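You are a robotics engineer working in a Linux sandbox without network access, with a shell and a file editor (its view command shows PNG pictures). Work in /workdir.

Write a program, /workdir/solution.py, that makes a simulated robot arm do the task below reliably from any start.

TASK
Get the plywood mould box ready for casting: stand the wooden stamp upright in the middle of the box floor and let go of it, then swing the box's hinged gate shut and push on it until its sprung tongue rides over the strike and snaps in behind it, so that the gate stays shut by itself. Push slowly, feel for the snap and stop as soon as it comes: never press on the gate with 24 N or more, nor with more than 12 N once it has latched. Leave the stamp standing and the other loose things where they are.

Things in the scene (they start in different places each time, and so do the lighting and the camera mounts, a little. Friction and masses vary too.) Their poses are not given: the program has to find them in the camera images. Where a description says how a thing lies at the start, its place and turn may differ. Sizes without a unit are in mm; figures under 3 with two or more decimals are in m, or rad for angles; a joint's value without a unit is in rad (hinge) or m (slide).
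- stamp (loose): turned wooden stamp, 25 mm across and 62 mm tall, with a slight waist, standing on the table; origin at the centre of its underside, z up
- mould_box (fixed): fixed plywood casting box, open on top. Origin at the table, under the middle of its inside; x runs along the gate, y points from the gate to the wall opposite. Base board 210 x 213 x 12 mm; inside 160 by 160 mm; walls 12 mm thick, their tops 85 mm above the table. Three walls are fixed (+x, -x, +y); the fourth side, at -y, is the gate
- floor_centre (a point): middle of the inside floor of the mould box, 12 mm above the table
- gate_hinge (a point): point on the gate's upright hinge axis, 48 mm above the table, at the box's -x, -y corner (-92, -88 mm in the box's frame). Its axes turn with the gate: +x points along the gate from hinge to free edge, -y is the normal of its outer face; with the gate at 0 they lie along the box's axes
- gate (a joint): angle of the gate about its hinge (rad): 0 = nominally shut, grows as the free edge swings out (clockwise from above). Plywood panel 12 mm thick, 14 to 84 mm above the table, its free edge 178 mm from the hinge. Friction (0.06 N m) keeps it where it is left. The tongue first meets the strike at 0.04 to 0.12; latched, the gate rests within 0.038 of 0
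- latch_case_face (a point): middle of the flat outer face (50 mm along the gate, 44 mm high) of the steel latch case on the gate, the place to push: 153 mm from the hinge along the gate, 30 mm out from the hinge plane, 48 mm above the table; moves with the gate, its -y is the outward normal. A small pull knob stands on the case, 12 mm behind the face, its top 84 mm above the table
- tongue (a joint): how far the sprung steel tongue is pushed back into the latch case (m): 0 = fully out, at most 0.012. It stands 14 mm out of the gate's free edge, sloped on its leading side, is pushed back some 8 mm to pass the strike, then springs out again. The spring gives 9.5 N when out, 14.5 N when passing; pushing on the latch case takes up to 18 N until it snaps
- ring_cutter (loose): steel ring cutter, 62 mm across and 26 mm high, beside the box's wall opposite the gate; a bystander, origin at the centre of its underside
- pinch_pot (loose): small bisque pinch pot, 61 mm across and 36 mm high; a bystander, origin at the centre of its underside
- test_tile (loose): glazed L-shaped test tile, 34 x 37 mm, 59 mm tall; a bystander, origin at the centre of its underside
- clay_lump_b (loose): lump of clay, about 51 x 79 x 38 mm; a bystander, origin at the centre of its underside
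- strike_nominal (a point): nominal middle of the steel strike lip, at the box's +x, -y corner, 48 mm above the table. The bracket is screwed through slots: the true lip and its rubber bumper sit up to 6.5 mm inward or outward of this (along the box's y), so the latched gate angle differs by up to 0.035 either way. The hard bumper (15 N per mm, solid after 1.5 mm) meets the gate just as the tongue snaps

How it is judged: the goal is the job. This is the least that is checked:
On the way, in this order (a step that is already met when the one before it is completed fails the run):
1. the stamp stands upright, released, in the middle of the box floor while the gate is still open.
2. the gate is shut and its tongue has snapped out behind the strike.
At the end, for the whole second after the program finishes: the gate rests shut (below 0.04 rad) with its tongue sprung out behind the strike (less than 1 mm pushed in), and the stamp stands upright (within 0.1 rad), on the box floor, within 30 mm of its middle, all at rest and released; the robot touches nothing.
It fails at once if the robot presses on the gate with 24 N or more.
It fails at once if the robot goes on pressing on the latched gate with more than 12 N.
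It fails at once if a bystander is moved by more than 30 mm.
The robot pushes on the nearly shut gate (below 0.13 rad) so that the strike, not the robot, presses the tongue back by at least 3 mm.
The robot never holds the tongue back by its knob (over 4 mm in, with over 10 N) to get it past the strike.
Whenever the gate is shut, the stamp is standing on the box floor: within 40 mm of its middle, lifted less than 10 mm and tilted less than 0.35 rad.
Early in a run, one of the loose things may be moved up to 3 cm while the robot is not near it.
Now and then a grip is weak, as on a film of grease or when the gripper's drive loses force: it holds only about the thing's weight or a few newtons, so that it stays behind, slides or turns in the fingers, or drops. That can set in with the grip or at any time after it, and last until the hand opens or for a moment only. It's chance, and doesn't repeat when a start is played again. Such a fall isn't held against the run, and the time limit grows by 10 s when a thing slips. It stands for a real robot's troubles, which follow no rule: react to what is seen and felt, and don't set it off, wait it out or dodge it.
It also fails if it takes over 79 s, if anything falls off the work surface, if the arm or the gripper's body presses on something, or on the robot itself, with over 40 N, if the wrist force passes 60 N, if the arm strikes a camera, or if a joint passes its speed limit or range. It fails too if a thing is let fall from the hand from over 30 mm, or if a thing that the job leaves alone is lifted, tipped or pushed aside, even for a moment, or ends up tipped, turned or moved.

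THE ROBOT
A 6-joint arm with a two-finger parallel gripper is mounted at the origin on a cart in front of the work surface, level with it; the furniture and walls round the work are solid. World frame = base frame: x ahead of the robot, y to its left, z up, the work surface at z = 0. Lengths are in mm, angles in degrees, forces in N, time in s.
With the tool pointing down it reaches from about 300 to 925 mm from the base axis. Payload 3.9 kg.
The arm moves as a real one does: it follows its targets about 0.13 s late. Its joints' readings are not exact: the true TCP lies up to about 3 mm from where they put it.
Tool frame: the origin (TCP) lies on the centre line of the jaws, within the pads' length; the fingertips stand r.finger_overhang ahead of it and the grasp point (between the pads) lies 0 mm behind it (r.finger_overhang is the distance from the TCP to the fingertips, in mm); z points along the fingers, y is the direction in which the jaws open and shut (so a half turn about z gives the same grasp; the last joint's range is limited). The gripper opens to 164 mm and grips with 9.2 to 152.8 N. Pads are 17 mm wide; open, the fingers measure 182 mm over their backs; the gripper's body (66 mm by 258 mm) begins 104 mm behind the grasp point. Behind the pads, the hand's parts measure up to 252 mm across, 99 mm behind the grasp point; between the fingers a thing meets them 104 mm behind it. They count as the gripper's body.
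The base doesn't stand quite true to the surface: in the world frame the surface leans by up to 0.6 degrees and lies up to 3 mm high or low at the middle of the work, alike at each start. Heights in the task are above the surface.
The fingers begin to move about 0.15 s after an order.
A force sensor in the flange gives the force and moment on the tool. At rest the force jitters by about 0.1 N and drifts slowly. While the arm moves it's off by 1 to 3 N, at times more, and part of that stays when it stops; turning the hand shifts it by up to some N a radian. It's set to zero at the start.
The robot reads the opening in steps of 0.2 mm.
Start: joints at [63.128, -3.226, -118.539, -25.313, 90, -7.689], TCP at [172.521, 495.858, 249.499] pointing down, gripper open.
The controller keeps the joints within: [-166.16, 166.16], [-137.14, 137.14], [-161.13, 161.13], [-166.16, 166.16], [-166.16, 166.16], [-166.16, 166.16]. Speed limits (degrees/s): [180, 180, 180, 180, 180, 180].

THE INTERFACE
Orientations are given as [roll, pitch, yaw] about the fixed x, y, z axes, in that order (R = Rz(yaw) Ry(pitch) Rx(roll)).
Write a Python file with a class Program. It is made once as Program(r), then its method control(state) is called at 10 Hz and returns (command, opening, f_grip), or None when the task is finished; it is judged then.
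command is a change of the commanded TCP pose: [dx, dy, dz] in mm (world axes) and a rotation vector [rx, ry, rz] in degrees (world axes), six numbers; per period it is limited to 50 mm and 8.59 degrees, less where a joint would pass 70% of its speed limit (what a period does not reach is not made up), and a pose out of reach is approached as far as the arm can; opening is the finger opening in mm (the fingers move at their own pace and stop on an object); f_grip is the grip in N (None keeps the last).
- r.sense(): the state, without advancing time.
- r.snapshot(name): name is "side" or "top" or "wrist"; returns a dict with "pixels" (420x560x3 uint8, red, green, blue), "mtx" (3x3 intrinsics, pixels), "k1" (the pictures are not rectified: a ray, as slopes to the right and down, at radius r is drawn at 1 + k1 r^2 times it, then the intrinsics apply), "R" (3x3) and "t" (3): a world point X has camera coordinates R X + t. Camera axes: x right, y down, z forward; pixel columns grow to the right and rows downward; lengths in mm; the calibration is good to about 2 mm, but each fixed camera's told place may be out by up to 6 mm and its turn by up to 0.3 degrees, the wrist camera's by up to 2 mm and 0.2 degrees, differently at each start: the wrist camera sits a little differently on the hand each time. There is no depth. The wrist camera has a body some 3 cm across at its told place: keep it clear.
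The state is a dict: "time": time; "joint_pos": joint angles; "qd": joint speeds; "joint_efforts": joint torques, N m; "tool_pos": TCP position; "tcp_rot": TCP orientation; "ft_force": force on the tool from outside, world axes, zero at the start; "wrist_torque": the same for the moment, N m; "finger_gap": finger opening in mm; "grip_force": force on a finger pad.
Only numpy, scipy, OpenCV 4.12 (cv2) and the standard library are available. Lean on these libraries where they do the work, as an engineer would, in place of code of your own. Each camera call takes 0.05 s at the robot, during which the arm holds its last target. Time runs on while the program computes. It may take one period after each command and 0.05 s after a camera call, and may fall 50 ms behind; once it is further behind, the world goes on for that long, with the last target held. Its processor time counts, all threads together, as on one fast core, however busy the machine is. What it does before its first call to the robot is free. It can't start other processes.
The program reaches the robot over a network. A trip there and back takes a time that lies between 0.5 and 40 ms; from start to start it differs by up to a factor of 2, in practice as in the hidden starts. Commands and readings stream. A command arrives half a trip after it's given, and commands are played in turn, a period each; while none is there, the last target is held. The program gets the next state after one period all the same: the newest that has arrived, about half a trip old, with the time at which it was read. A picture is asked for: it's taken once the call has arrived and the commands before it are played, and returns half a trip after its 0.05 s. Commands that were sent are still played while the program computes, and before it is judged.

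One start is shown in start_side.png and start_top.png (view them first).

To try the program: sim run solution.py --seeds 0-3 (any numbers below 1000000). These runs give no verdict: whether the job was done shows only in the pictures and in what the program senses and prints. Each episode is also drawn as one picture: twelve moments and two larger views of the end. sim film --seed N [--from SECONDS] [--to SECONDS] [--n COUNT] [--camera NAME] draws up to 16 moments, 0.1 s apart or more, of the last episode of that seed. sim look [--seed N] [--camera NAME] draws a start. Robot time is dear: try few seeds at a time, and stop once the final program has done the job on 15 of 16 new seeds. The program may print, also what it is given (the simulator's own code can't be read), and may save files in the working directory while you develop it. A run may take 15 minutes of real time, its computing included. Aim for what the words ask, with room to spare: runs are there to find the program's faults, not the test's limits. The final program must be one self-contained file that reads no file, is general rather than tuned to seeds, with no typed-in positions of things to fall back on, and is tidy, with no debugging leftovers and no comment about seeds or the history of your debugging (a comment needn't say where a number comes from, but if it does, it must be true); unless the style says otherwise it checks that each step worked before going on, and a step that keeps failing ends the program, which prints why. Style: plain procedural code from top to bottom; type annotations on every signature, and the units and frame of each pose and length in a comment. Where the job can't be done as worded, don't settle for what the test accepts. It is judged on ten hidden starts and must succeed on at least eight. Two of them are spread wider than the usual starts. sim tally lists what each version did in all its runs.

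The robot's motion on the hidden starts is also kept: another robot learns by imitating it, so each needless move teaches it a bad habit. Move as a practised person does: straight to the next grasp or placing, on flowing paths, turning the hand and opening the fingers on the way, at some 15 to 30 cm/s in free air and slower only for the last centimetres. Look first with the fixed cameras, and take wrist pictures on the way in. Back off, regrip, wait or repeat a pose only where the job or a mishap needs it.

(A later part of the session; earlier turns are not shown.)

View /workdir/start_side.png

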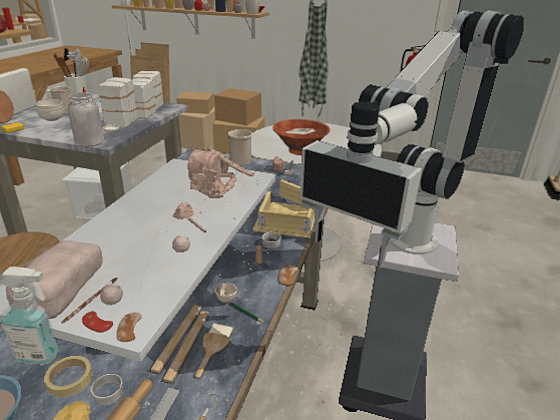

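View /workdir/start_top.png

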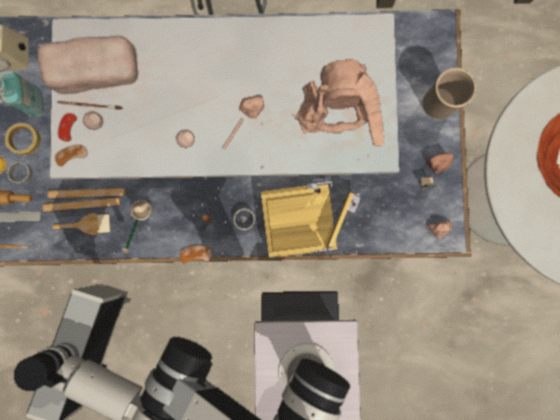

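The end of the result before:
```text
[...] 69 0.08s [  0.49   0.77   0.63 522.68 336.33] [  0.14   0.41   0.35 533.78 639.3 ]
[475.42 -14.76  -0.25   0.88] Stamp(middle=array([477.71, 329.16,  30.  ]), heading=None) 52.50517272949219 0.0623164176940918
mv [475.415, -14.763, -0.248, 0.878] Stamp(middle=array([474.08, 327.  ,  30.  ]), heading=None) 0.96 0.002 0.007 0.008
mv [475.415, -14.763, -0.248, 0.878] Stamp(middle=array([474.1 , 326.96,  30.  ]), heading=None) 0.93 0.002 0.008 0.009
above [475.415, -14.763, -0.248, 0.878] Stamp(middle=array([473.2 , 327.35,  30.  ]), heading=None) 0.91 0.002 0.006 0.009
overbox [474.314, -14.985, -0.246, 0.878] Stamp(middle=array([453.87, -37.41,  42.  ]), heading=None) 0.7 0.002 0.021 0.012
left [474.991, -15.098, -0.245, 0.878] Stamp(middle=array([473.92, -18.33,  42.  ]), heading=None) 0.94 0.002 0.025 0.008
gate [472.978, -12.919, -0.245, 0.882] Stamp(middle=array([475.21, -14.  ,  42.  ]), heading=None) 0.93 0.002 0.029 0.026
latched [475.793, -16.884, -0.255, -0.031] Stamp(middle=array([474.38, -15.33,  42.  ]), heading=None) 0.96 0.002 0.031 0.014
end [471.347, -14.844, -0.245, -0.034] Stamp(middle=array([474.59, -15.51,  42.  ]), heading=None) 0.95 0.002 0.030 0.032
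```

```bash
cd /workdir; sed -i 's/    if best < 0.2:/    if best < 0.3:/' solution.py
cat > dev/tail.py <<'E'

# ---- development logging
import pickle, os, time as _t, inspect
LOG=[];PICS=[];EV=[]
_step=step
def step(arm,pos,rot):
    f=inspect.currentframe().f_back;names=[]
    while f and f.f_code.co_name!='job' and len(names)<6: names.append(f.f_code.co_name);f=f.f_back
    if HOOK: HOOK(arm,names)
    yield from _step(arm,pos,rot)
    LOG.append((names,pos,arm.opening,arm.state))
HOOK=None
_tp=take_picture
def take_picture(arm,scene,camera):
    p=_tp(arm,scene,camera);PICS.append((arm.state['time'],p.calibration,pickle.dumps((scene.grey,scene.split_hue,scene.box,scene.stamp.middle,scene.stamp.heading))));return p
_fs=find_stamp
def find_stamp(p,scene,reach):
    s=_fs(p,scene,reach)
    print('  t=%.1f stamp'%PICS[-1][0],s and (s.middle.round(1),s.heading,round(match(p,stamp_mask(p,scene.split_hue),stamp_solids(s)),2),'from box %.1f'%apart(s.middle,scene.box)));return s
_rb=refine_box
def refine_box(p,h,b):
    n=_rb(p,h,b);print('  box',np.round(n,3).tolist());return n
_sg=shut_gate_angle
def shut_gate_angle(p,s):
    a=_sg(p,s);print('  gate %.3f'%a);return a
_sv=survey
def survey(arm):
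    s=_sv(arm);print('  survey stamp',s.stamp.middle.round(1),'split %.0f'%s.split_hue);return s
_job=job
def job(r,st):
    try: yield from _job(r,st)
    finally:
        n='/workdir/data/r%d_%d.pkl'%(_t.time()%100000,os.getpid());pickle.dump((LOG,PICS),open(n,'wb'));print(n)
E
cat > dev/go.sh <<'E'
cd /workdir; cat solution.py dev/tail.py $2 > dev/run.py; sim run dev/run.py --seeds $1
E
cat > dev/plot.py <<'E'
import sys;sys.path[:0]=['dev']
from lib import *
log,pics=pickle.load(open(sys.argv[1],'rb'))
t0,t1=(float(sys.argv[2]),float(sys.argv[3])) if len(sys.argv)>2 else (0,99)
pp=None
for n,p,o,s in log:
    v=0 if pp is None else np.linalg.norm(s['tool_pos']-pp[0])/(s['time']-pp[1]);pp=s['tool_pos'],s['time']
    if t0<=s['time']<=t1: print('%5.2f %-22s'%(s['time'],'/'.join(n[:2])[:22]),p.round(1),(s['tool_pos']-p).round(1),'v%3.0f'%v,s['ft_force'].round(1),'%.1f %.0f'%(s['finger_gap'],s['grip_force']))
E
bash dev/go.sh 1-2
```

```text
seed 1: ran (16.04 s)
  peaks (forces smoothed over 0.04 s; joint_speed as a share of its limit): {'wrist_N': 16.81, 'joint_speed': 0.27}
  printed:
      box [463.32, 82.118, 0.219, 0.615]
      survey stamp [501.  429.6  30. ] split 56
      t=1.6 stamp (array([505.2, 422.5,  30. ]), None, np.float64(0.94), 'from box 342.9')
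      t=2.1 stamp (array([504.8, 422.7,  30. ]), None, np.float64(0.93), 'from box 343.1')
      box [468.686, 73.213, 0.222, 0.615]
      t=7.7 stamp (array([468.4,  73.3,  42. ]), None, np.float64(0.96), 'from box 0.3')
      gate 0.004
      t=14.7 stamp (array([467.5,  75.2,  42. ]), None, np.float64(0.95), 'from box 2.3')
    Done: the stamp stands in the box and the gate is latched.
    /workdir/data/r26420_3880.pkl
seed 2: ran (16.62 s, 0.05 s of it while the program computed)
  peaks (forces smoothed over 0.04 s; joint_speed as a share of its limit): {'wrist_N': 20.61, 'joint_speed': 0.25}
  printed:
      box [462.921, -9.681, -0.215, 0.66]
      survey stamp [532.4 397.4  30. ] split 54
      t=1.8 stamp (array([545.1, 403.1,  30. ]), None, np.float64(0.91), 'from box 420.9')
      t=2.2 stamp (array([543.9, 403.9,  30. ]), None, np.float64(0.92), 'from box 421.4')
      box [460.552, -12.08, -0.212, 0.66]
      t=8.1 stamp (array([460.4, -13.5,  42. ]), None, np.float64(0.94), 'from box 1.5')
      gate -0.020
      t=15.2 stamp (array([460.8, -10.5,  42. ]), None, np.float64(0.95), 'from box 1.6')
    Done: the stamp stands in the box and the gate is latched.
    /workdir/data/r26419_3882.pkl
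seed 1 drawn, picture: /workdir/pics/film_6_1.png
seed 2 drawn, picture: /workdir/pics/film_6_2.png
2 run
```

```bash
cd /workdir; python3 dev/plot.py data/r26419_3882.pkl; python3 dev/plot.py data/r26420_3880.pkl 10.3 14.2
```

View /workdir/pics/film_6_2.png

```text
 0.28 move/pick_up           [177.7 493.7 248.1] [-5.1  1.7  0.9] v  0 [-1.4  0.3  0.1] 164.1 0
 0.38 move/pick_up           [185.8 491.  246.8] [-9.6  3.5  2.6] v 38 [-1.   0.4 -0.1] 162.3 0
 0.47 move/pick_up           [202.  485.7 244. ] [-18.2   6.6   4.4] v 79 [-1.5  1.   0.3] 150.4 0
 0.57 move/pick_up           [224.8 478.2 240.1] [-27.5   9.8   5.8] v144 [-1.9  1.1  0.7] 135.6 0
 0.68 move/pick_up           [251.  469.6 235.4] [-33.7  11.9   7. ] v212 [-1.3  0.9 -0.5] 120.9 0
 0.78 move/pick_up           [277.2 461.1 230.6] [-35.7  12.6   7.5] v258 [-0.4 -0.4  1.1] 105.9 0
 0.88 move/pick_up           [303.5 452.6 225.6] [-36.7  12.1   6.8] v275 [ 0.6 -0.6  0. ] 91.1 0
 0.97 move/pick_up           [329.6 444.2 220.3] [-36.9  11.8   6.9] v279 [-0.3  0.4  1.5] 76.2 0
 1.07 move/pick_up           [355.8 435.8 214.8] [-36.8  11.7   7.3] v280 [-0.4 -0.8  0.6] 61.2 0
 1.18 move/pick_up           [381.9 427.5 209. ] [-36.9  11.6   7.7] v279 [-1.  -0.4 -0.1] 53.2 0
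 1.27 move/pick_up           [408.  419.4 202.8] [-36.8  11.5   8.3] v280 [-0.8 -0.9  0.8] 52.1 0
 1.38 move/pick_up           [434.  411.4 196.1] [-36.8  11.2   9. ] v280 [ 0.1 -0.8 -0.6] 52.1 0
 1.48 move/pick_up           [459.8 403.7 188.6] [-36.6  11.   10. ] v279 [-0.1 -0.  -1.3] 52.1 0
 1.57 move/pick_up           [483.9 396.8 180.5] [-34.9  10.1  10.8] v279 [-0.2  0.7  0.6] 52.1 0
 1.68 move/pick_up           [503.5 391.6 172.4] [-30.2   8.1  11.2] v266 [ 0.7 -0.1  0. ] 52.1 0
 1.77 move/pick_up           [518.4 388.2 164.1] [-24.    5.5  11.3] v234 [ 0.7 -0.6  0.3] 52.1 0
 1.94 move/pick_up           [532.  386.5 153.6] [-15.8   1.7  10.8] v150 [-1.7 -0.1  0.8] 52.1 0
 2.04 move/pick_up           [540.1 388.9 140.7] [-12.9  -1.2  16.6] v131 [ 0.4 -0.9  1.2] 52.1 0
 2.14 move/pick_up           [543.3 395.6 124.2] [-6.9 -6.6 21.6] v148 [ 0.9 -1.2  1.2] 52.1 0
 2.24 move/pick_up           [544.9 402.2 101.9] [-2.7 -8.9 28.7] v168 [-0.1  0.   1.7] 52.1 0
 2.41 move/pick_up           [545.  404.8  83.7] [ 0.8 -3.8 21.2] v162 [-0.2  0.2  1.1] 52.1 0
 2.51 move/pick_up           [544.1 404.1  67.4] [ 2.5 -0.2 24.1] v137 [0.7 0.7 1. ] 52.1 0
 2.61 move/pick_up           [543.9 403.9  54.9] [ 2.1  0.3 20.6] v161 [-0.   0.2 -0.5] 52.1 0
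 2.71 move/pick_up           [543.9 403.9  46.8] [ 1.5  0.1 14.8] v139 [ 0.   0.4 -0.9] 52.1 0
 2.81 move/pick_up           [543.9 403.9  43.3] [ 1.1 -0.   8.4] v 99 [-0.1 -0.3 -1. ] 52.1 0
 2.91 move/pick_up           [543.9 403.9  43. ] [0.8 0.  3.2] v 55 [-0.2  0.3 -1.3] 52.1 0
 3.01 hold/close_on_stamp    [543.9 403.9  43. ] [0.6 0.3 1.4] v 18 [ 0.2 -0.3 -0.4] 52.1 0
 3.11 hold/close_on_stamp    [543.9 403.9  43. ] [0.6 0.4 1. ] v  4 [ 0.3 -0.4  0.3] 50.3 0
 3.21 hold/close_on_stamp    [543.9 403.9  43. ] [0.5 0.5 0.9] v  2 [ 0.4 -0.5  0.1] 38.2 0
 3.31 hold/close_on_stamp    [543.9 403.9  43. ] [0.4 0.4 0.7] v  2 [ 0.1 -0.4  0.4] 23.7 0
 3.41 hold/close_on_stamp    [543.9 403.9  43. ] [0.3 0.4 0.7] v  1 [ 0.8 -0.1  0.6] 21.3 15
 3.51 move/put_in_box        [543.9 403.8  46.6] [ 0.3  0.5 -2.9] v  0 [ 1.1 -0.1  0.5] 21.3 15
 3.61 move/put_in_box        [543.8 403.3  57. ] [ -0.5   0.5 -11.8] v 19 [ 0.5 -0.2 -1.2] 21.3 15
 3.71 move/put_in_box        [543.3 400.6  74.3] [ -0.9   2.6 -21.4] v 78 [-0.3  0.4 -2.4] 21.3 15
 3.81 move/put_in_box        [541.7 392.7  97. ] [  0.5   9.  -28.9] v153 [-0.2  2.1 -1.5] 21.3 15
 3.91 move/put_in_box        [539.  378.7 117.8] [  2.6  17.2 -29.2] v213 [ 0.3  2.4 -0.4] 21.3 15
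 4.01 move/put_in_box        [535.1 358.9 134.6] [  5.4  26.1 -24.1] v246 [1.5 2.3 0. ] 21.3 15
 4.11 move/put_in_box        [530.3 334.2 146.8] [  7.   33.2 -18. ] v255 [0.1 1.6 0.9] 21.3 15
 4.21 move/put_in_box        [525.1 307.8 154.4] [  8.   37.1 -11.4] v269 [0.  1.7 1. ] 21.3 15
 4.31 move/put_in_box        [519.8 280.6 158.4] [ 8.5 38.9 -6. ] v275 [0.6 0.7 0.6] 21.3 15
 4.41 move/put_in_box        [514.4 253.2 159.9] [ 8.7 39.5 -1.9] v279 [-0.4  0.6  0.6] 21.3 15
 4.51 move/put_in_box        [509.  225.7 160. ] [ 8.3 39.5  0.2] v282 [-1.2  0.7  1. ] 21.3 15
 4.61 move/put_in_box        [503.6 198.2 160. ] [ 8.3 39.4  1.1] v281 [ 0.4 -0.6  0.4] 21.3 15
 4.71 move/put_in_box        [498.2 170.7 160. ] [ 8.3 39.4  1.1] v280 [ 0.4 -0.2  0.6] 21.3 15
 4.81 move/put_in_box        [492.9 143.3 160. ] [ 8.3 39.3  1.1] v280 [ 0.8  1.4 -0.8] 21.3 15
 4.91 move/put_in_box        [487.5 115.8 160. ] [ 8.3 39.3  1.2] v280 [-0.1  0.1 -0.8] 21.3 15
 5.01 move/put_in_box        [482.1  88.3 160. ] [ 8.4 39.3  1.1] v280 [ 0.3 -0.2 -1.3] 21.3 15
 5.11 move/put_in_box        [476.9  61.8 160. ] [ 8.3 38.3  1.1] v279 [ 0.5 -0.7 -0.9] 21.3 15
 5.21 move/put_in_box        [472.5  39.5 160. ] [ 7.5 34.2  1.1] v270 [-0.2 -0.9 -0.9] 21.3 15
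 5.31 move/put_in_box        [469.1  21.8 156.8] [ 6.3 28.3  4.1] v240 [-0.1 -0.2 -0.7] 21.3 15
 5.41 move/put_in_box        [466.5   8.4 147.7] [ 5.2 22.3 10.9] v199 [-0.6  0.3  1.3] 21.3 15
 5.51 move/put_in_box        [464.5  -1.7 131.6] [ 4.6 17.2 20.3] v168 [-1.1 -0.6  1.6] 21.3 15
 5.67 move/touch_down        [462.4  -9.8 113.3] [ 3.2 10.4 21. ] v140 [0.3 0.2 1.5] 21.3 15
 5.78 move/touch_down        [461.1 -11.6  95.2] [ 3.8  6.  25.9] v146 [ 0.4 -1.   1.7] 21.3 15
 5.88 move/touch_down        [460.7 -12.   79.7] [ 2.6  2.6 24.4] v175 [ 0.1 -1.1  0.1] 21.3 15
 5.97 move/touch_down        [460.6 -12.1  68.6] [ 1.7  1.4 19.3] v162 [-0.4  0.  -0.8] 21.3 15
 6.08 move/touch_down        [460.6 -12.1  62. ] [ 1.2  1.1 13.3] v127 [-0.4  0.1 -0.2] 21.3 15
 6.17 move/touch_down        [460.6 -12.1  60. ] [0.9 0.9 7. ] v 83 [ 0.3  0.4 -0.7] 21.3 15
 6.28 touch_down/put_in_box  [460.6 -12.1  59.2] [0.8 0.8 3.6] v 42 [ 0.4 -0.6 -0.8] 21.3 15
 6.38 touch_down/put_in_box  [460.6 -12.1  58.4] [0.7 0.7 2.5] v 19 [ 0.2  0.  -0.2] 21.3 15
 6.47 touch_down/put_in_box  [460.6 -12.1  57.6] [0.6 0.6 2.2] v 12 [-0.1  0.  -0.1] 21.3 15
 6.58 touch_down/put_in_box  [460.6 -12.1  56.8] [0.5 0.5 2. ] v 10 [ 0.1 -0.3 -0.3] 21.3 15
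 6.67 touch_down/put_in_box  [460.6 -12.1  56. ] [0.4 0.4 1.8] v 10 [ 0.   0.1 -0.1] 21.3 15
 6.78 touch_down/put_in_box  [460.6 -12.1  55.2] [0.6 0.3 2. ] v  6 [-4.6  1.3 11.7] 21.3 15
 6.88 touch_down/put_in_box  [460.6 -12.1  57.2] [ 1.   0.3 -0.1] v  4 [-9.   1.9 19.7] 21.3 16
 6.97 hold/let_go            [460.6 -12.1  57.2] [0.6 0.3 0. ] v  5 [-2.5  0.5  8.3] 21.3 15
 7.08 hold/let_go            [460.6 -12.1  57.2] [0.1 0.4 0. ] v  5 [ 0.1  0.1 -0.1] 23.0 0
 7.17 hold/let_go            [460.6 -12.1  57.2] [-0.3  0.5 -0.2] v  5 [0.2 0.4 0.2] 34.9 0
 7.28 move/leave_box         [460.6 -12.1  60.9] [-0.6  0.5 -3.6] v  4 [-0.1 -0.2  0.2] 42.3 0
 7.38 move/leave_box         [460.6 -12.1  71.2] [ -0.7   0.5 -11.2] v 28 [-0.1  0.5 -1.5] 43.2 0
 7.47 move/leave_box         [460.6 -12.1  88.3] [ -0.5   0.4 -20. ] v 82 [-0.2 -0.4 -1.7] 43.2 0
 7.58 move/leave_box         [460.6 -12.1 104.3] [ -0.2   0.4 -22.1] v139 [ 1.  -0.1 -0.4] 43.2 0
 7.67 move/leave_box         [460.6 -12.1 115.7] [  0.2   0.3 -18. ] v156 [ 0.6 -0.5  0.3] 43.2 0
 7.78 move/leave_box         [459.8 -14.6 122.8] [  1.    2.6 -12.1] v130 [-0.   1.4  0. ] 43.2 0
 7.88 move/leave_box         [456.7 -25.2 127.7] [ 3.4 11.  -8.1] v 93 [0.3 1.  0.2] 43.2 0
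 7.97 move/leave_box         [451.2 -43.4 130.4] [ 6.3 21.2 -4.8] v103 [0.5 2.  0.7] 43.2 0
 8.07 move/leave_box         [443.9 -68.2 131.1] [10.2 30.5 -1.1] v165 [0.3 2.1 1.9] 43.2 0
 8.24 move/shut_gate         [436.  -94.8 131.2] [ 9.8 28.3  1. ] v180 [ 0.6  2.9 -0.3] 43.2 0
 8.34 move/shut_gate         [ 428.  -121.6  130.2] [11.9 35.1  2.1] v209 [0.3 1.6 0.6] 41.7 0
 8.44 move/shut_gate         [ 420.  -148.3  128.1] [12.2 37.   3.3] v261 [ 1.4 -0.1 -1. ] 29.5 0
 8.54 move/shut_gate         [ 412.7 -172.8  126.2] [11.9 35.1  4.1] v274 [ 0.9  0.2 -0.3] 15.0 0
 8.64 move/shut_gate         [ 406.7 -193.   125.2] [10.2 30.6  3.2] v260 [ 1.3 -1.5  0.1] 2.6 0
 8.74 move/shut_gate         [ 402.  -209.   124.9] [ 7.5 25.4  1.5] v225 [ 0.8 -0.5 -1.1] 0.4 0
 8.84 move/shut_gate         [ 398.7 -220.2  120.8] [ 5.5 19.1  4.7] v183 [-0.5 -0.8  1.2] 0.4 0
 8.94 move/shut_gate         [ 396.5 -227.4  110.6] [ 4.  12.9 11.9] v142 [-1.   0.2 -0.2] 0.4 0
 9.04 move/shut_gate         [ 395.6 -230.5   92.5] [ 3.5  6.3 22.6] v123 [ 0.  -1.   2.3] 0.4 0
 9.14 move/shut_gate         [ 396.2 -230.3   74.7] [ 1.5  1.2 25.7] v156 [ 0.2 -1.8  0.5] 0.4 0
 9.24 move/shut_gate         [ 398.8 -229.3   61.7] [-1.2 -1.  21.7] v171 [ 0.7  0.8 -1.2] 0.4 0
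 9.34 move/shut_gate         [ 403.7 -227.5   54.7] [-4.9 -2.8 14.2] v145 [-0.   0.2 -0.5] 0.4 0
 9.44 move/shut_gate         [ 412.1 -224.4   54. ] [-9.7 -4.2  5.6] v101 [-0.3 -0.7 -0.7] 0.4 0
 9.54 move/shut_gate         [ 421.7 -220.2   54. ] [-13.   -5.    1.5] v 82 [-0.9 -0.7 -1.2] 0.4 0
 9.64 move/shut_gate         [ 431.  -215.3   54. ] [-12.7  -6.6   1.1] v102 [-5.7 -3.   1.9] 0.4 3
 9.74 move/shut_gate         [ 442.4 -208.1   54. ] [-14.5  -9.1   0.9] v107 [-0.6 -1.  -0.6] 0.4 0
 9.84 move/shut_gate         [ 454.1 -199.    54. ] [-15.5 -11.5   0.8] v126 [-0.9 -1.2 -0.2] 0.4 0
 9.94 move/shut_gate         [ 463.6 -190.3   54. ] [-13.7 -11.9   0.7] v140 [-0.4 -1.  -0.3] 0.4 0
10.04 move/shut_gate         [ 470.2 -183.3   54. ] [-10.3 -10.4   0.7] v132 [0.  0.4 0.4] 0.4 0
10.14 move/shut_gate         [ 474.8 -177.8   54. ] [-7.3 -8.1  0.6] v108 [ 0.1  0.1 -0.5] 0.4 0
10.24 move/shut_gate         [ 478.  -173.7   54. ] [-5.1 -6.1  0.5] v 82 [-0.3 -0.8 -0. ] 0.4 0
10.34 move/shut_gate         [ 480.4 -170.7   54. ] [-3.7 -4.5  0.5] v 60 [-0.3 -0.   0.2] 0.4 0
10.44 move/shut_gate         [ 481.4 -169.4   54. ] [-1.9 -2.3  0.5] v 44 [ 0.4 -0.2 -0.1] 0.4 0
10.54 press_latch/shut_gate  [ 482.2 -168.2   54. ] [-1.2 -1.5  0.5] v 25 [-0.4 -0.5 -0.2] 0.4 0
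10.64 press_latch/shut_gate  [ 483. -167.   54.] [-1.  -1.4  0.4] v 17 [-0.1 -0.5 -0.2] 0.4 0
10.74 press_latch/shut_gate  [ 483.8 -165.8   54. ] [-1.  -1.4  0.5] v 15 [-0.2 -0.3 -0.3] 0.4 0
10.84 press_latch/shut_gate  [ 484.6 -164.6   54. ] [-0.9 -1.4  0.5] v 15 [-0.5 -1.1 -0.2] 0.4 0
10.94 press_latch/shut_gate  [ 485.3 -163.4   54. ] [-0.9 -1.4  0.5] v 15 [-0.3 -1.  -0.3] 0.4 0
11.04 press_latch/shut_gate  [ 486.1 -162.2   54. ] [-0.9 -1.3  0.5] v 15 [-0.3 -0.7 -0. ] 0.4 0
11.14 press_latch/shut_gate  [ 486.9 -160.9   54. ] [-0.9 -1.4  0.5] v 14 [-0.3 -0.5 -0.2] 0.4 0
11.24 press_latch/shut_gate  [ 487.6 -159.7   54. ] [-0.8 -1.4  0.5] v 14 [-0.6 -0.7  0.3] 0.4 0
11.34 press_latch/shut_gate  [ 488.3 -158.5   54. ] [-0.8 -1.4  0.4] v 14 [-0.6 -0.8 -0.1] 0.4 0
11.44 press_latch/shut_gate  [ 489.  -157.2   54. ] [-0.8 -1.4  0.5] v 15 [-0.7 -1.1 -0.1] 0.4 0
11.54 press_latch/shut_gate  [ 489.7 -155.9   54. ] [-0.8 -1.4  0.5] v 14 [-0.5 -0.9 -0. ] 0.4 0
11.64 press_latch/shut_gate  [ 490.4 -154.7   54. ] [-1.1 -2.   0.4] v  7 [-5.  -4.2  1.8] 0.4 3
11.74 press_latch/shut_gate  [ 490.6 -154.3   54. ] [-1.1 -2.1  0.4] v  4 [-7.8 -7.2  3.8] 0.4 4
11.84 press_latch/shut_gate  [ 490.6 -153.8   54.1] [-1.1 -2.4  0.3] v  2 [-7.8 -8.8  3.4] 0.4 5
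11.94 press_latch/shut_gate  [ 490.7 -153.4   54.2] [-1.1 -2.6  0.2] v  3 [ -7.3 -10.    3.2] 0.4 5
12.04 press_latch/shut_gate  [ 490.8 -152.9   54.3] [-1.  -2.6  0.1] v  4 [ -6.2 -10.6   2.5] 0.4 6
12.14 press_latch/shut_gate  [ 490.9 -152.5   54.3] [-1.  -2.8  0.1] v  3 [ -5.2 -10.6   1.5] 0.4 6
12.24 press_latch/shut_gate  [ 491.1 -152.1   54.3] [-1.  -2.9  0.1] v  4 [ -4.2 -11.3   0.7] 0.4 6
12.34 press_latch/shut_gate  [ 491.2 -151.7   54.4] [-1.  -2.9  0.1] v  4 [ -3.6 -11.8  -0. ] 0.4 6
12.44 press_latch/shut_gate  [ 491.4 -151.2   54.4] [-1.  -3.   0.1] v  4 [ -3.  -12.3  -0.9] 0.4 6
12.54 press_latch/shut_gate  [ 491.6 -150.8   54.3] [-1.1 -3.   0.2] v  4 [ -3.  -12.9  -1.8] 0.4 6
12.64 press_latch/shut_gate  [ 491.8 -150.4   54.3] [-1.2 -3.1  0.2] v  4 [ -3.  -13.6  -2.7] 0.4 7
12.74 press_latch/shut_gate  [ 492.  -150.    54.2] [-1.2 -3.1  0.3] v  4 [ -2.3 -13.4  -4.1] 0.4 7
12.84 press_latch/shut_gate  [ 492.3 -149.6   54.1] [-1.3 -3.2  0.4] v  4 [ -1.9 -13.7  -5. ] 0.4 7
12.94 press_latch/shut_gate  [ 492.5 -149.2   54. ] [-1.3 -3.3  0.5] v  4 [ -3.5 -14.1  -2.6] 0.4 7
13.04 press_latch/shut_gate  [ 492.7 -148.8   53.9] [-1.4 -3.3  0.5] v  4 [ -4.6 -13.1  -0.2] 0.4 7
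13.14 press_latch/shut_gate  [ 492.9 -148.3   53.9] [-1.3 -3.4  0.5] v  4 [ -5.6 -13.2   1.4] 0.4 7
13.24 press_latch/shut_gate  [ 493.  -147.9   54. ] [-1.3 -3.4  0.5] v  4 [ -6.  -13.4   1.1] 0.4 7
13.34 press_latch/shut_gate  [ 493.1 -147.5   54. ] [-1.3 -3.5  0.5] v  4 [ -4.9 -13.9   0.4] 0.4 7
13.44 press_latch/shut_gate  [ 493.3 -147.    54. ] [-1.3 -3.6  0.5] v  4 [ -4.3 -14.4  -0.9] 0.4 7
13.54 press_latch/shut_gate  [ 493.4 -146.6   54. ] [-1.3 -3.6  0.5] v  4 [ -4.4 -14.9  -1.7] 0.4 7
13.64 press_latch/shut_gate  [ 493.6 -146.2   53.9] [-1.3 -3.7  0.6] v  4 [ -3.8 -14.6  -1.3] 0.4 7
13.74 press_latch/shut_gate  [ 493.8 -145.8   53.9] [-1.4 -3.8  0.6] v  3 [ -4.2 -14.8  -0.9] 0.4 7
13.84 press_latch/shut_gate  [ 494.  -145.3   53.9] [-1.3 -3.9  0.6] v  4 [ -4.4 -15.   -0.1] 0.4 8
13.94 press_latch/shut_gate  [ 494.1 -144.9   53.9] [-1.3 -3.9  0.6] v  4 [ -4.6 -15.3   0.1] 0.4 8
14.04 press_latch/shut_gate  [ 494.3 -144.5   53.9] [-1.3 -4.   0.6] v  4 [ -5.  -15.4   0.2] 0.4 8
14.14 press_latch/shut_gate  [ 494.4 -144.1   53.9] [-1.4 -4.1  0.6] v  4 [ -4.8 -15.7   0.4] 0.4 8
14.24 press_latch/shut_gate  [ 494.6 -143.6   53.9] [-1.4 -4.2  0.6] v  4 [ -4.8 -16.3  -0.4] 0.4 8
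14.34 press_latch/shut_gate  [ 494.8 -143.2   53.9] [-1.4 -4.3  0.6] v  3 [ -4.6 -16.3  -1.1] 0.4 9
14.44 press_latch/shut_gate  [ 494.9 -142.8   53.8] [-0.2 -1.2  0.6] v 38 [-0.9 -4.5 -0.4] 0.4 4
14.54 shut_gate              [ 494.5 -144.5   53.8] [0.1 0.4 0.6] v  2 [-1.6 -7.3 -0.2] 0.4 4
14.64 shut_gate              [ 493.5 -149.4   55.4] [ 1.1  4.9 -1. ] v  3 [-1.6 -1.5  0.9] 0.4 1
14.74 shut_gate              [ 492.2 -155.3   64.6] [ 1.7  9.  -9.4] v 22 [ 0.1  0.9 -1.6] 0.4 0
14.84 shut_gate              [ 491.5 -158.9   81. ] [  1.3   7.5 -19.1] v 85 [ 0.1 -0.1 -2.4] 0.4 0
14.94 shut_gate              [ 491.2 -160.    94.9] [  1.    4.3 -19.9] v138 [-0.  -1.1 -0.8] 0.4 0
15.04 shut_gate              [ 491.1 -160.3  104.3] [  1.    2.2 -15.3] v142 [-0.1 -0.4  0.7] 0.4 0
15.14 shut_gate              [ 491.1 -160.4  109.2] [ 0.9  1.4 -9.1] v111 [ 0.4 -0.1  1.1] 0.4 0
15.24 shut_gate              [ 491.1 -160.4  110. ] [ 0.8  1.1 -3.2] v 67 [0.2 0.1 0.6] 0.4 0
10.38 press_latch/shut_gate  [554.7 -55.   54. ] [-0.1 -1.5  0.4] v 15 [2.  1.8 0.1] 0.4 0
10.48 press_latch/shut_gate  [554.9 -53.6  54. ] [-0.1 -1.5  0.5] v 15 [2.1 2.1 0.5] 0.4 0
10.58 press_latch/shut_gate  [555.1 -52.2  54.1] [-0.1 -1.5  0.4] v 14 [ 2.1  2.1 -0.2] 0.4 0
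10.68 press_latch/shut_gate  [555.3 -50.7  54.1] [-0.1 -1.5  0.5] v 15 [ 1.6  1.6 -0.1] 0.4 0
10.78 press_latch/shut_gate  [555.4 -49.3  54.1] [-0.  -1.5  0.5] v 15 [ 2.1  2.3 -0.2] 0.4 0
10.88 press_latch/shut_gate  [555.6 -47.9  54.1] [-0.1 -1.7  0.5] v 13 [ 1.7 -1.   0.3] 0.4 2
10.98 press_latch/shut_gate  [555.6 -47.4  54.1] [-0.1 -1.8  0.5] v  3 [ 0.8 -4.5 -0.1] 0.4 3
11.08 press_latch/shut_gate  [555.6 -47.   54.1] [-0.1 -2.1  0.5] v  1 [ 0.8 -5.9 -0. ] 0.4 4
11.18 press_latch/shut_gate  [555.5 -46.5  54.1] [-0.  -2.4  0.5] v  2 [ 1.1 -7.2 -0.4] 0.4 5
11.28 press_latch/shut_gate  [555.5 -46.1  54.1] [-0.1 -2.8  0.5] v  1 [ 1.7 -8.8 -0.3] 0.4 5
11.38 press_latch/shut_gate  [555.5 -45.6  54.1] [-0.  -3.1  0.6] v  1 [ 2.3 -9.4 -0.3] 0.4 6
11.48 press_latch/shut_gate  [555.5 -45.2  54.1] [-0.  -3.4  0.5] v  2 [  2.1 -10.4  -0.1] 0.4 6
11.58 press_latch/shut_gate  [555.5 -44.7  54.1] [ 0.  -3.5  0.5] v  3 [  1.9 -10.3  -0.1] 0.4 6
11.68 press_latch/shut_gate  [555.4 -44.3  54.1] [ 0.1 -3.5  0.5] v  4 [  0.9 -10.5  -0.3] 0.4 6
11.78 press_latch/shut_gate  [555.4 -43.8  54.1] [ 0.1 -3.6  0.5] v  4 [  0.3 -10.7  -0.4] 0.4 6
11.88 press_latch/shut_gate  [555.3 -43.4  54.1] [ 0.3 -3.7  0.5] v  4 [ -0.4 -10.7   0.1] 0.4 6
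11.98 press_latch/shut_gate  [555.2 -43.   54.1] [ 0.4 -3.7  0.5] v  4 [ -0.7 -10.9   0.2] 0.4 6
12.08 press_latch/shut_gate  [555.1 -42.5  54.1] [ 0.5 -3.8  0.5] v  4 [ -1.3 -11.1   0.4] 0.4 6
12.18 press_latch/shut_gate  [555.  -42.1  54.1] [ 0.6 -3.9  0.5] v  4 [ -0.4 -11.3   1.4] 0.4 6
12.28 press_latch/shut_gate  [554.9 -41.7  54.2] [ 0.7 -3.9  0.4] v  4 [  0.7 -11.6   1. ] 0.4 7
12.38 press_latch/shut_gate  [554.8 -41.2  54.2] [ 0.8 -3.9  0.4] v  4 [  2.3 -11.7  -0.9] 0.4 7
12.48 press_latch/shut_gate  [554.8 -40.8  54.2] [ 0.8 -4.   0.5] v  4 [  3.3 -11.9  -1.7] 0.4 7
12.58 press_latch/shut_gate  [554.7 -40.3  54.2] [ 0.8 -4.   0.5] v  4 [  4.  -12.   -2.4] 0.4 7
12.68 press_latch/shut_gate  [554.7 -39.8  54.1] [ 0.8 -4.1  0.6] v  4 [  3.9 -11.9  -1.8] 0.4 7
12.78 press_latch/shut_gate  [554.7 -39.4  54.1] [ 0.8 -4.2  0.6] v  4 [  3.4 -11.9  -1.9] 0.4 7
12.88 press_latch/shut_gate  [554.7 -38.9  54. ] [ 0.9 -4.2  0.6] v  4 [  3.9 -12.3  -1.8] 0.4 7
12.98 press_latch/shut_gate  [554.7 -38.5  54. ] [ 0.8 -4.3  0.6] v  4 [  4.  -12.7  -1.9] 0.4 7
13.08 press_latch/shut_gate  [554.7 -38.   53.9] [ 0.9 -4.4  0.7] v  4 [  3.6 -12.7  -1.5] 0.4 8
13.18 press_latch/shut_gate  [554.7 -37.6  53.9] [ 0.9 -4.5  0.7] v  4 [  3.6 -13.4  -1.4] 0.4 8
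13.28 press_latch/shut_gate  [554.6 -37.1  53.9] [ 0.9 -4.6  0.7] v  4 [  3.7 -13.4  -1. ] 0.4 8
13.38 press_latch/shut_gate  [554.6 -36.7  53.9] [ 1.  -4.6  0.8] v  4 [  3.6 -13.4  -0.6] 0.4 8
13.48 press_latch/shut_gate  [554.6 -36.2  53.9] [ 1.  -4.7  0.7] v  4 [  3.6 -13.8  -0.3] 0.4 8
13.58 press_latch/shut_gate  [554.5 -35.7  53.9] [ 1.  -4.8  0.7] v  4 [  3.2 -13.9  -0. ] 0.4 8
13.68 press_latch/shut_gate  [554.5 -35.3  53.9] [ 1.1 -4.9  0.8] v  3 [  4.5 -14.5  -1.4] 0.4 8
13.78 press_latch/shut_gate  [554.5 -34.8  53.8] [ 1.2 -1.9  0.5] v 34 [ 2.   3.4 -0.5] 0.4 0
13.88 press_latch/shut_gate  [554.5 -34.5  53.8] [ 1.1 -1.8  0.6] v  5 [ 6.6 -5.6 -3.3] 0.4 4
13.98 shut_gate              [554.9 -36.3  53.8] [0.7 0.1 0.6] v  1 [ 6.9 -5.8 -3.6] 0.4 5
14.08 shut_gate              [556.  -41.1  55.4] [-0.4  4.5 -1. ] v  3 [ 5.8 -0.3 -1.8] 0.4 2
14.18 shut_gate              [557.3 -47.1  64.6] [-2.   8.6 -9.3] v 21 [ 2.8  3.2 -1.5] 0.4 0
```

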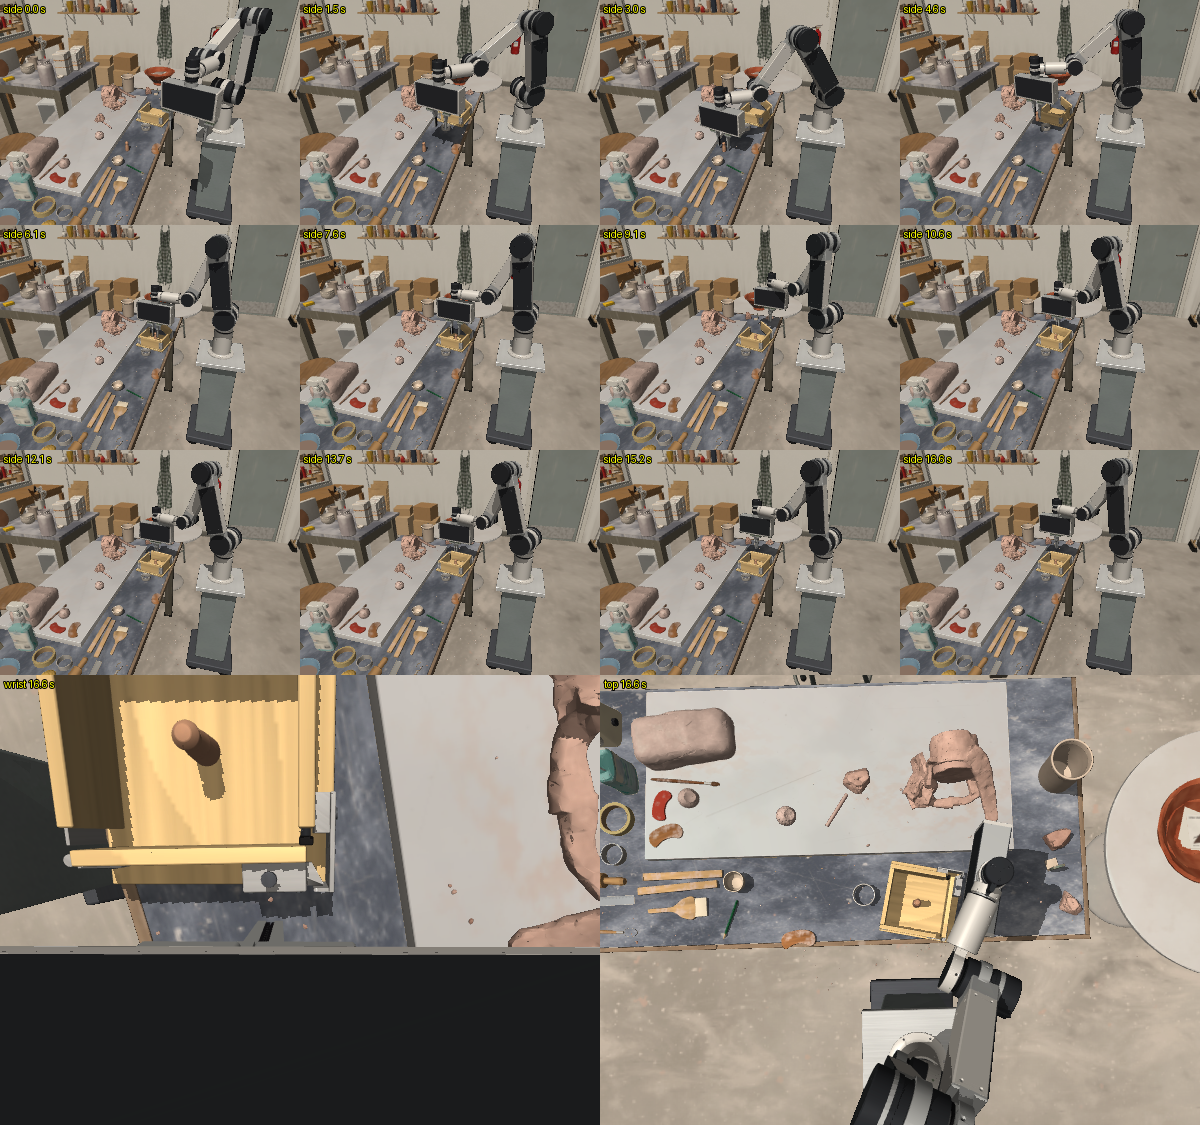

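```bash
cd /workdir; python3 - <<'E'
s=open('solution.py').read()
def rep(a,b):
    global s
    assert s.count(a)==1,a
    s=s.replace(a,b)
def between(a,b,new):
    global s
    i=s.index(a);j=s.index(b,i);s=s[:i]+new+s[j:]
between("def press_latch","def shut_gate(",'''def press_latch(arm: Arm, box: Array) -> Motion:
    """Push the nearly shut gate on by feel; return whether the latch snapped.

    The force climbs while the strike presses the tongue back. It falls as the tongue clears the
    strike's edge, the gate jumps forward, and the tongue springs out as the gate meets the bumper.
    """
    normal = level(box[2] + np.pi / 2)
    zero = np.mean(arm.forces[-2:], axis=0)         # N, world
    angle, peak, passed = FREE_ANGLE, 0.0, False
    edge = arm.state["tool_pos"]                    # mm, world: the TCP just before the fall
    while angle > -0.15:
        force = arm.state["ft_force"] - zero        # N, world
        push = -force @ normal
        if np.linalg.norm(force) > PRESS_LIMIT:
            return False
        peak = max(peak, push)
        falls = not passed and peak > 2 * SNAP_FALL and push < peak - SNAP_FALL
        passed = passed or falls
        if not passed:
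            edge = arm.state["tool_pos"]
        elif push > SEAT_FORCE and (arm.state["tool_pos"] - edge) @ normal > SNAP_JUMP:
            return True
        speed = 0.0 if falls else SEAT_SPEED if passed else PRESS_SPEED if peak > 2.5 else FEEL_SPEED
        turn = speed * PERIOD / PUSH_POINT[0]
        advance = from_gate(box, angle - turn, PUSH_POINT) - from_gate(box, angle, PUSH_POINT)
        angle -= turn
        # Yielding across the push keeps friction on the fingers from adding to the force.
        across = force + push * normal
        give = SIDE_GIVE * (across - np.clip(across, -1, 1))
        yield from step(arm, arm.pos + advance + give, arm.rot)
    return False


''')
rep('''SIDE_GIVE = 0.025           # mm per N and period, across the push''','''SNAP_FALL = 3.5             # N: the least fall of the push at the snap
SNAP_JUMP = 2.0             # mm: the least jump of the gate at the snap
SIDE_GIVE = np.array([0.025, 0.025, 0.006])     # mm per N and period, world axes''')
between("    speeds = np.interp(angles","    inward =",'''    speeds = np.minimum(SWING_SPEED, np.minimum(2 * FEEL_SPEED + 600 * (angles - FREE_ANGLE),
                                                50 + 500 * (first - angles)))       # mm/s
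''')
rep("route = fast(at_height(arm.pos, 100), at_height(arm.pos, OVER_GATE_Z + 10))","route = fast(at_height(arm.pos, OVER_GATE_Z + 15))")
rep("- 20 * level(yaw)\n","- 12 * level(yaw)\n")
rep("speed = 8.0     # mm/s","speed = 5.0     # mm/s")
rep("goal + 5 * UP, 60.0","goal + 4 * UP, 60.0")
between("    if apart(arm.pos, grasp()) > 100:","def put_in_box",'''    seen = False
    if apart(arm.pos, grasp()) > 150:
        # Coming in a little behind keeps the gripper's body from hiding the stamp.
        behind = at_height(grasp(), 190) - 12 * level(yaw)
        yield from move(arm, fast(behind) + descent(), rot, until=lambda: arm.pos[2] < 165)
        seen = look_for_stamp(arm, scene, 60)
    yield from move(arm, descent(), rot, until=lambda: arm.pos[2] < grasp()[2] + 80)
    seen = look_for_stamp(arm, scene, 60) or seen
    if not seen or scene.stamp.heading is not None:
        return False
    yield from move(arm, descent()[1:], rot, until=lambda: arm.pos[2] < grasp()[2] + 7 or force_change(arm) > 6)
    if force_change(arm) > 6:
        return False
    arm.opening = 0.0
    yield from step(arm, grasp(), rot)
    return (yield from close_on_stamp(arm))


''')
rep("if seen and apart(scene.stamp.middle, hover + 30 * level(yaw)) < 40:","if seen and apart(scene.stamp.middle, hover + 70 * level(yaw)) < 100:")
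rep('Stamp(at_height(arm.state["tool_pos"], STAMP_MIDDLE), None)','Stamp(at_height(arm.pos, STAMP_MIDDLE), None)')
open('solution.py','w').write(s)
E
cat > dev/summ.py <<'E'
import sys;sys.path[:0]=['dev']
from lib import *
for f in sys.argv[1:]:
    log,pics=pickle.load(open(f,'rb'))
    F=np.array([s['ft_force'] for n,p,o,s in log]);N=[n for n,p,o,s in log];P=np.array([s['tool_pos'] for n,p,o,s in log])
    td=[i for i,n in enumerate(N) if 'put_in_box' in n];pr=[i for i,n in enumerate(N) if n[0]=='press_latch']
    out=f[5:]
    g=[log[i][3]['finger_gap'] for i in td]
    if td: out+=' touch %.1fN gap %.1f..%.1f'%(np.linalg.norm(F[td]-F[td[0]],axis=1).max(),g[0],min(g))
    if pr:
        z=F[pr[0]-2:pr[0]].mean(0);m=np.linalg.norm(F[pr[0]:pr[-1]+4]-z,axis=1);k=np.diff(m[:len(pr)]).argmin()
        out+=' free %.1fs peak %.1f'%((m>3).argmax()/10,m.max())+' after %s jump %.1f'%(m[k+1:].round(1),np.linalg.norm(P[pr[-1]]-P[pr[0]+k]))
    print(out)
E
rm data/r*; bash dev/go.sh 3-8; python3 dev/summ.py data/r*
```

```text
seed 3: ran (19.32 s, 0.05 s of it while the program computed)
  peaks (forces smoothed over 0.04 s; joint_speed as a share of its limit): {'wrist_N': 18.16, 'joint_speed': 0.24}
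  printed:
      box [473.104, 32.57, 0.026, 0.712]
      survey stamp [500.6 421.   30. ] split 52
      t=1.7 stamp (array([502.4, 425.2,  30. ]), None, np.float64(0.94), 'from box 393.7')
      t=2.1 stamp (array([523.4, 416.6,  30. ]), None, np.float64(0.93), 'from box 387.3')
    The stamp slipped out of the fingers; looking for it again.
      t=4.6 stamp (array([523.3, 417.4,  30. ]), None, np.float64(0.81), 'from box 388.1')
      t=4.9 stamp (array([523.3, 417.5,  30. ]), None, np.float64(0.85), 'from box 388.2')
      t=5.3 stamp (array([523.5, 416.8,  30. ]), None, np.float64(0.82), 'from box 387.5')
      box [472.58, 38.045, 0.022, 0.712]
      t=10.8 stamp (array([472.2,  37.5,  42. ]), None, np.float64(0.93), 'from box 0.7')
      gate 0.000
      t=17.9 stamp (array([471.9,  40.4,  42. ]), None, np.float64(0.94), 'from box 2.4')
    Done: the stamp stands in the box and the gate is latched.
    /workdir/data/r26535_3966.pkl
seed 4: ran (15.58 s, 0.05 s of it while the program computed)
  peaks (forces smoothed over 0.04 s; joint_speed as a share of its limit): {'wrist_N': 16.63, 'joint_speed': 0.26}
  printed:
      box [475.768, 3.293, 0.148, 0.57]
      survey stamp [542.8 334.9  30. ] split 62
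      t=2.0 stamp (array([548.1, 334.9,  30. ]), None, np.float64(0.88), 'from box 339.4')
      t=2.3 stamp (array([547.8, 334.9,  30. ]), None, np.float64(0.91), 'from box 339.4')
      box [483.677, 2.83, 0.154, 0.57]
      t=7.5 stamp (array([483.5,   2. ,  42. ]), None, np.float64(0.94), 'from box 0.8')
      gate 0.008
      t=14.2 stamp (array([483.2,   4.4,  42. ]), None, np.float64(0.93), 'from box 1.7')
    Done: the stamp stands in the box and the gate is latched.
    /workdir/data/r26515_3968.pkl
seed 5: ran (16.12 s, 0.05 s of it while the program computed)
  peaks (forces smoothed over 0.04 s; joint_speed as a share of its limit): {'wrist_N': 17.01, 'joint_speed': 0.24}
  printed:
      box [463.871, -50.285, -0.117, 0.661]
      survey stamp [558.2 404.8  30. ] split 61
      t=1.9 stamp (array([560.1, 406.7,  30. ]), None, np.float64(0.88), 'from box 467.0')
      t=2.3 stamp (array([559.6, 407.2,  30. ]), None, np.float64(0.92), 'from box 467.4')
      box [468.826, -50.283, -0.116, 0.661]
      t=7.8 stamp (array([469.5, -50. ,  42. ]), None, np.float64(0.87), 'from box 0.7')
      gate -0.004
      t=14.7 stamp (array([468.7, -48.9,  42. ]), None, np.float64(0.88), 'from box 1.4')
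    Done: the stamp stands in the box and the gate is latched.
    /workdir/data/r26516_3970.pkl
seed 6: ran (15.82 s, 0.07 s of it while the program computed)
  peaks (forces smoothed over 0.04 s; joint_speed as a share of its limit): {'wrist_N': 17.46, 'joint_speed': 0.25}
  printed:
      box [469.665, -7.184, -0.058, 0.464]
      survey stamp [545.4 393.2  30. ] split 53
      t=1.9 stamp (array([547.9, 393.1,  30. ]), None, np.float64(0.93), 'from box 407.8')
      t=2.3 stamp (array([547.3, 393.1,  30. ]), None, np.float64(0.92), 'from box 407.8')
      box [468.369, -4.656, -0.061, 0.464]
      t=7.8 stamp (array([468. ,  -4.7,  42. ]), None, np.float64(0.94), 'from box 0.4')
      gate -0.008
      t=14.4 stamp (array([467.4,  -1.8,  42. ]), None, np.float64(0.94), 'from box 3.0')
    Done: the stamp stands in the box and the gate is latched.
    /workdir/data/r26516_3971.pkl
seed 7: ran (16.04 s)
  peaks (forces smoothed over 0.04 s; joint_speed as a share of its limit): {'wrist_N': 19.0, 'joint_speed': 0.24}
  printed:
      box [475.646, -35.278, -0.14, 0.582]
      survey stamp [445.3 302.9  30. ] split 52
      t=1.6 stamp (array([445.9, 301.9,  30. ]), None, np.float64(0.94), 'from box 338.5')
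      t=2.0 stamp (array([445.1, 301.9,  30. ]), None, np.float64(0.9), 'from box 338.6')
      box [474.894, -35.435, -0.144, 0.582]
      t=7.2 stamp (array([474.6, -36.2,  42. ]), None, np.float64(0.9), 'from box 0.8')
      gate -0.032
      t=14.7 stamp (array([474.8, -33.3,  42. ]), None, np.float64(0.96), 'from box 2.2')
    Done: the stamp stands in the box and the gate is latched.
    /workdir/data/r26545_4008.pkl
seed 8: ran (15.27 s)
  peaks (forces smoothed over 0.04 s; joint_speed as a share of its limit): {'wrist_N': 17.04, 'joint_speed': 0.28}
  printed:
      box [459.763, 76.87, 0.139, 0.54]
      survey stamp [440.1 400.8  30. ] split 58
      t=1.5 stamp (array([457. , 403.8,  30. ]), None, np.float64(0.79), 'from box 326.9')
      t=1.9 stamp (array([456.4, 404. ,  30. ]), None, np.float64(0.83), 'from box 327.2')
      box [462.996, 78.37, 0.139, 0.54]
      t=7.2 stamp (array([462.6,  78.1,  42. ]), None, np.float64(0.93), 'from box 0.5')
      gate 0.004
      t=13.9 stamp (array([462.4,  80.9,  42. ]), None, np.float64(0.88), 'from box 2.6')
    Done: the stamp stands in the box and the gate is latched.
    /workdir/data/r26546_4011.pkl
seed 3 drawn, picture: /workdir/pics/film_12_3.png
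seed 4 drawn, picture: /workdir/pics/film_12_4.png
seed 5 drawn, picture: /workdir/pics/film_12_5.png
seed 6 drawn, picture: /workdir/pics/film_12_6.png
seed 7 drawn, picture: /workdir/pics/film_12_7.png
seed 8 drawn, picture: /workdir/pics/film_12_8.png
6 run
r26515_3968.pkl touch 8.5N gap 21.3..21.3 free 0.7s peak 16.3 after [1.5 8.1 9.  2.9 2.6] jump 3.9
r26516_3970.pkl touch 9.4N gap 21.5..21.5 free 0.7s peak 17.8 after [8.2 9.  4.5 2.1] jump 3.7
r26516_3971.pkl touch 14.6N gap 21.3..21.3 free 0.9s peak 18.1 after [7.7 7.7 1.9 1.8] jump 3.7
r26535_3966.pkl touch 13.0N gap 21.3..3.7 free 0.8s peak 18.3 after [1.6 8.6 8.7 2.7 2. ] jump 3.8
r26545_4008.pkl touch 11.7N gap 21.3..21.3 free 1.1s peak 19.4 after [9.1 8.8 3.4 1.4] jump 3.9
r26546_4011.pkl touch 16.5N gap 21.3..21.3 free 0.8s peak 17.6 after [1.4 7.4 7.6 2.2 2.3] jump 3.9
```

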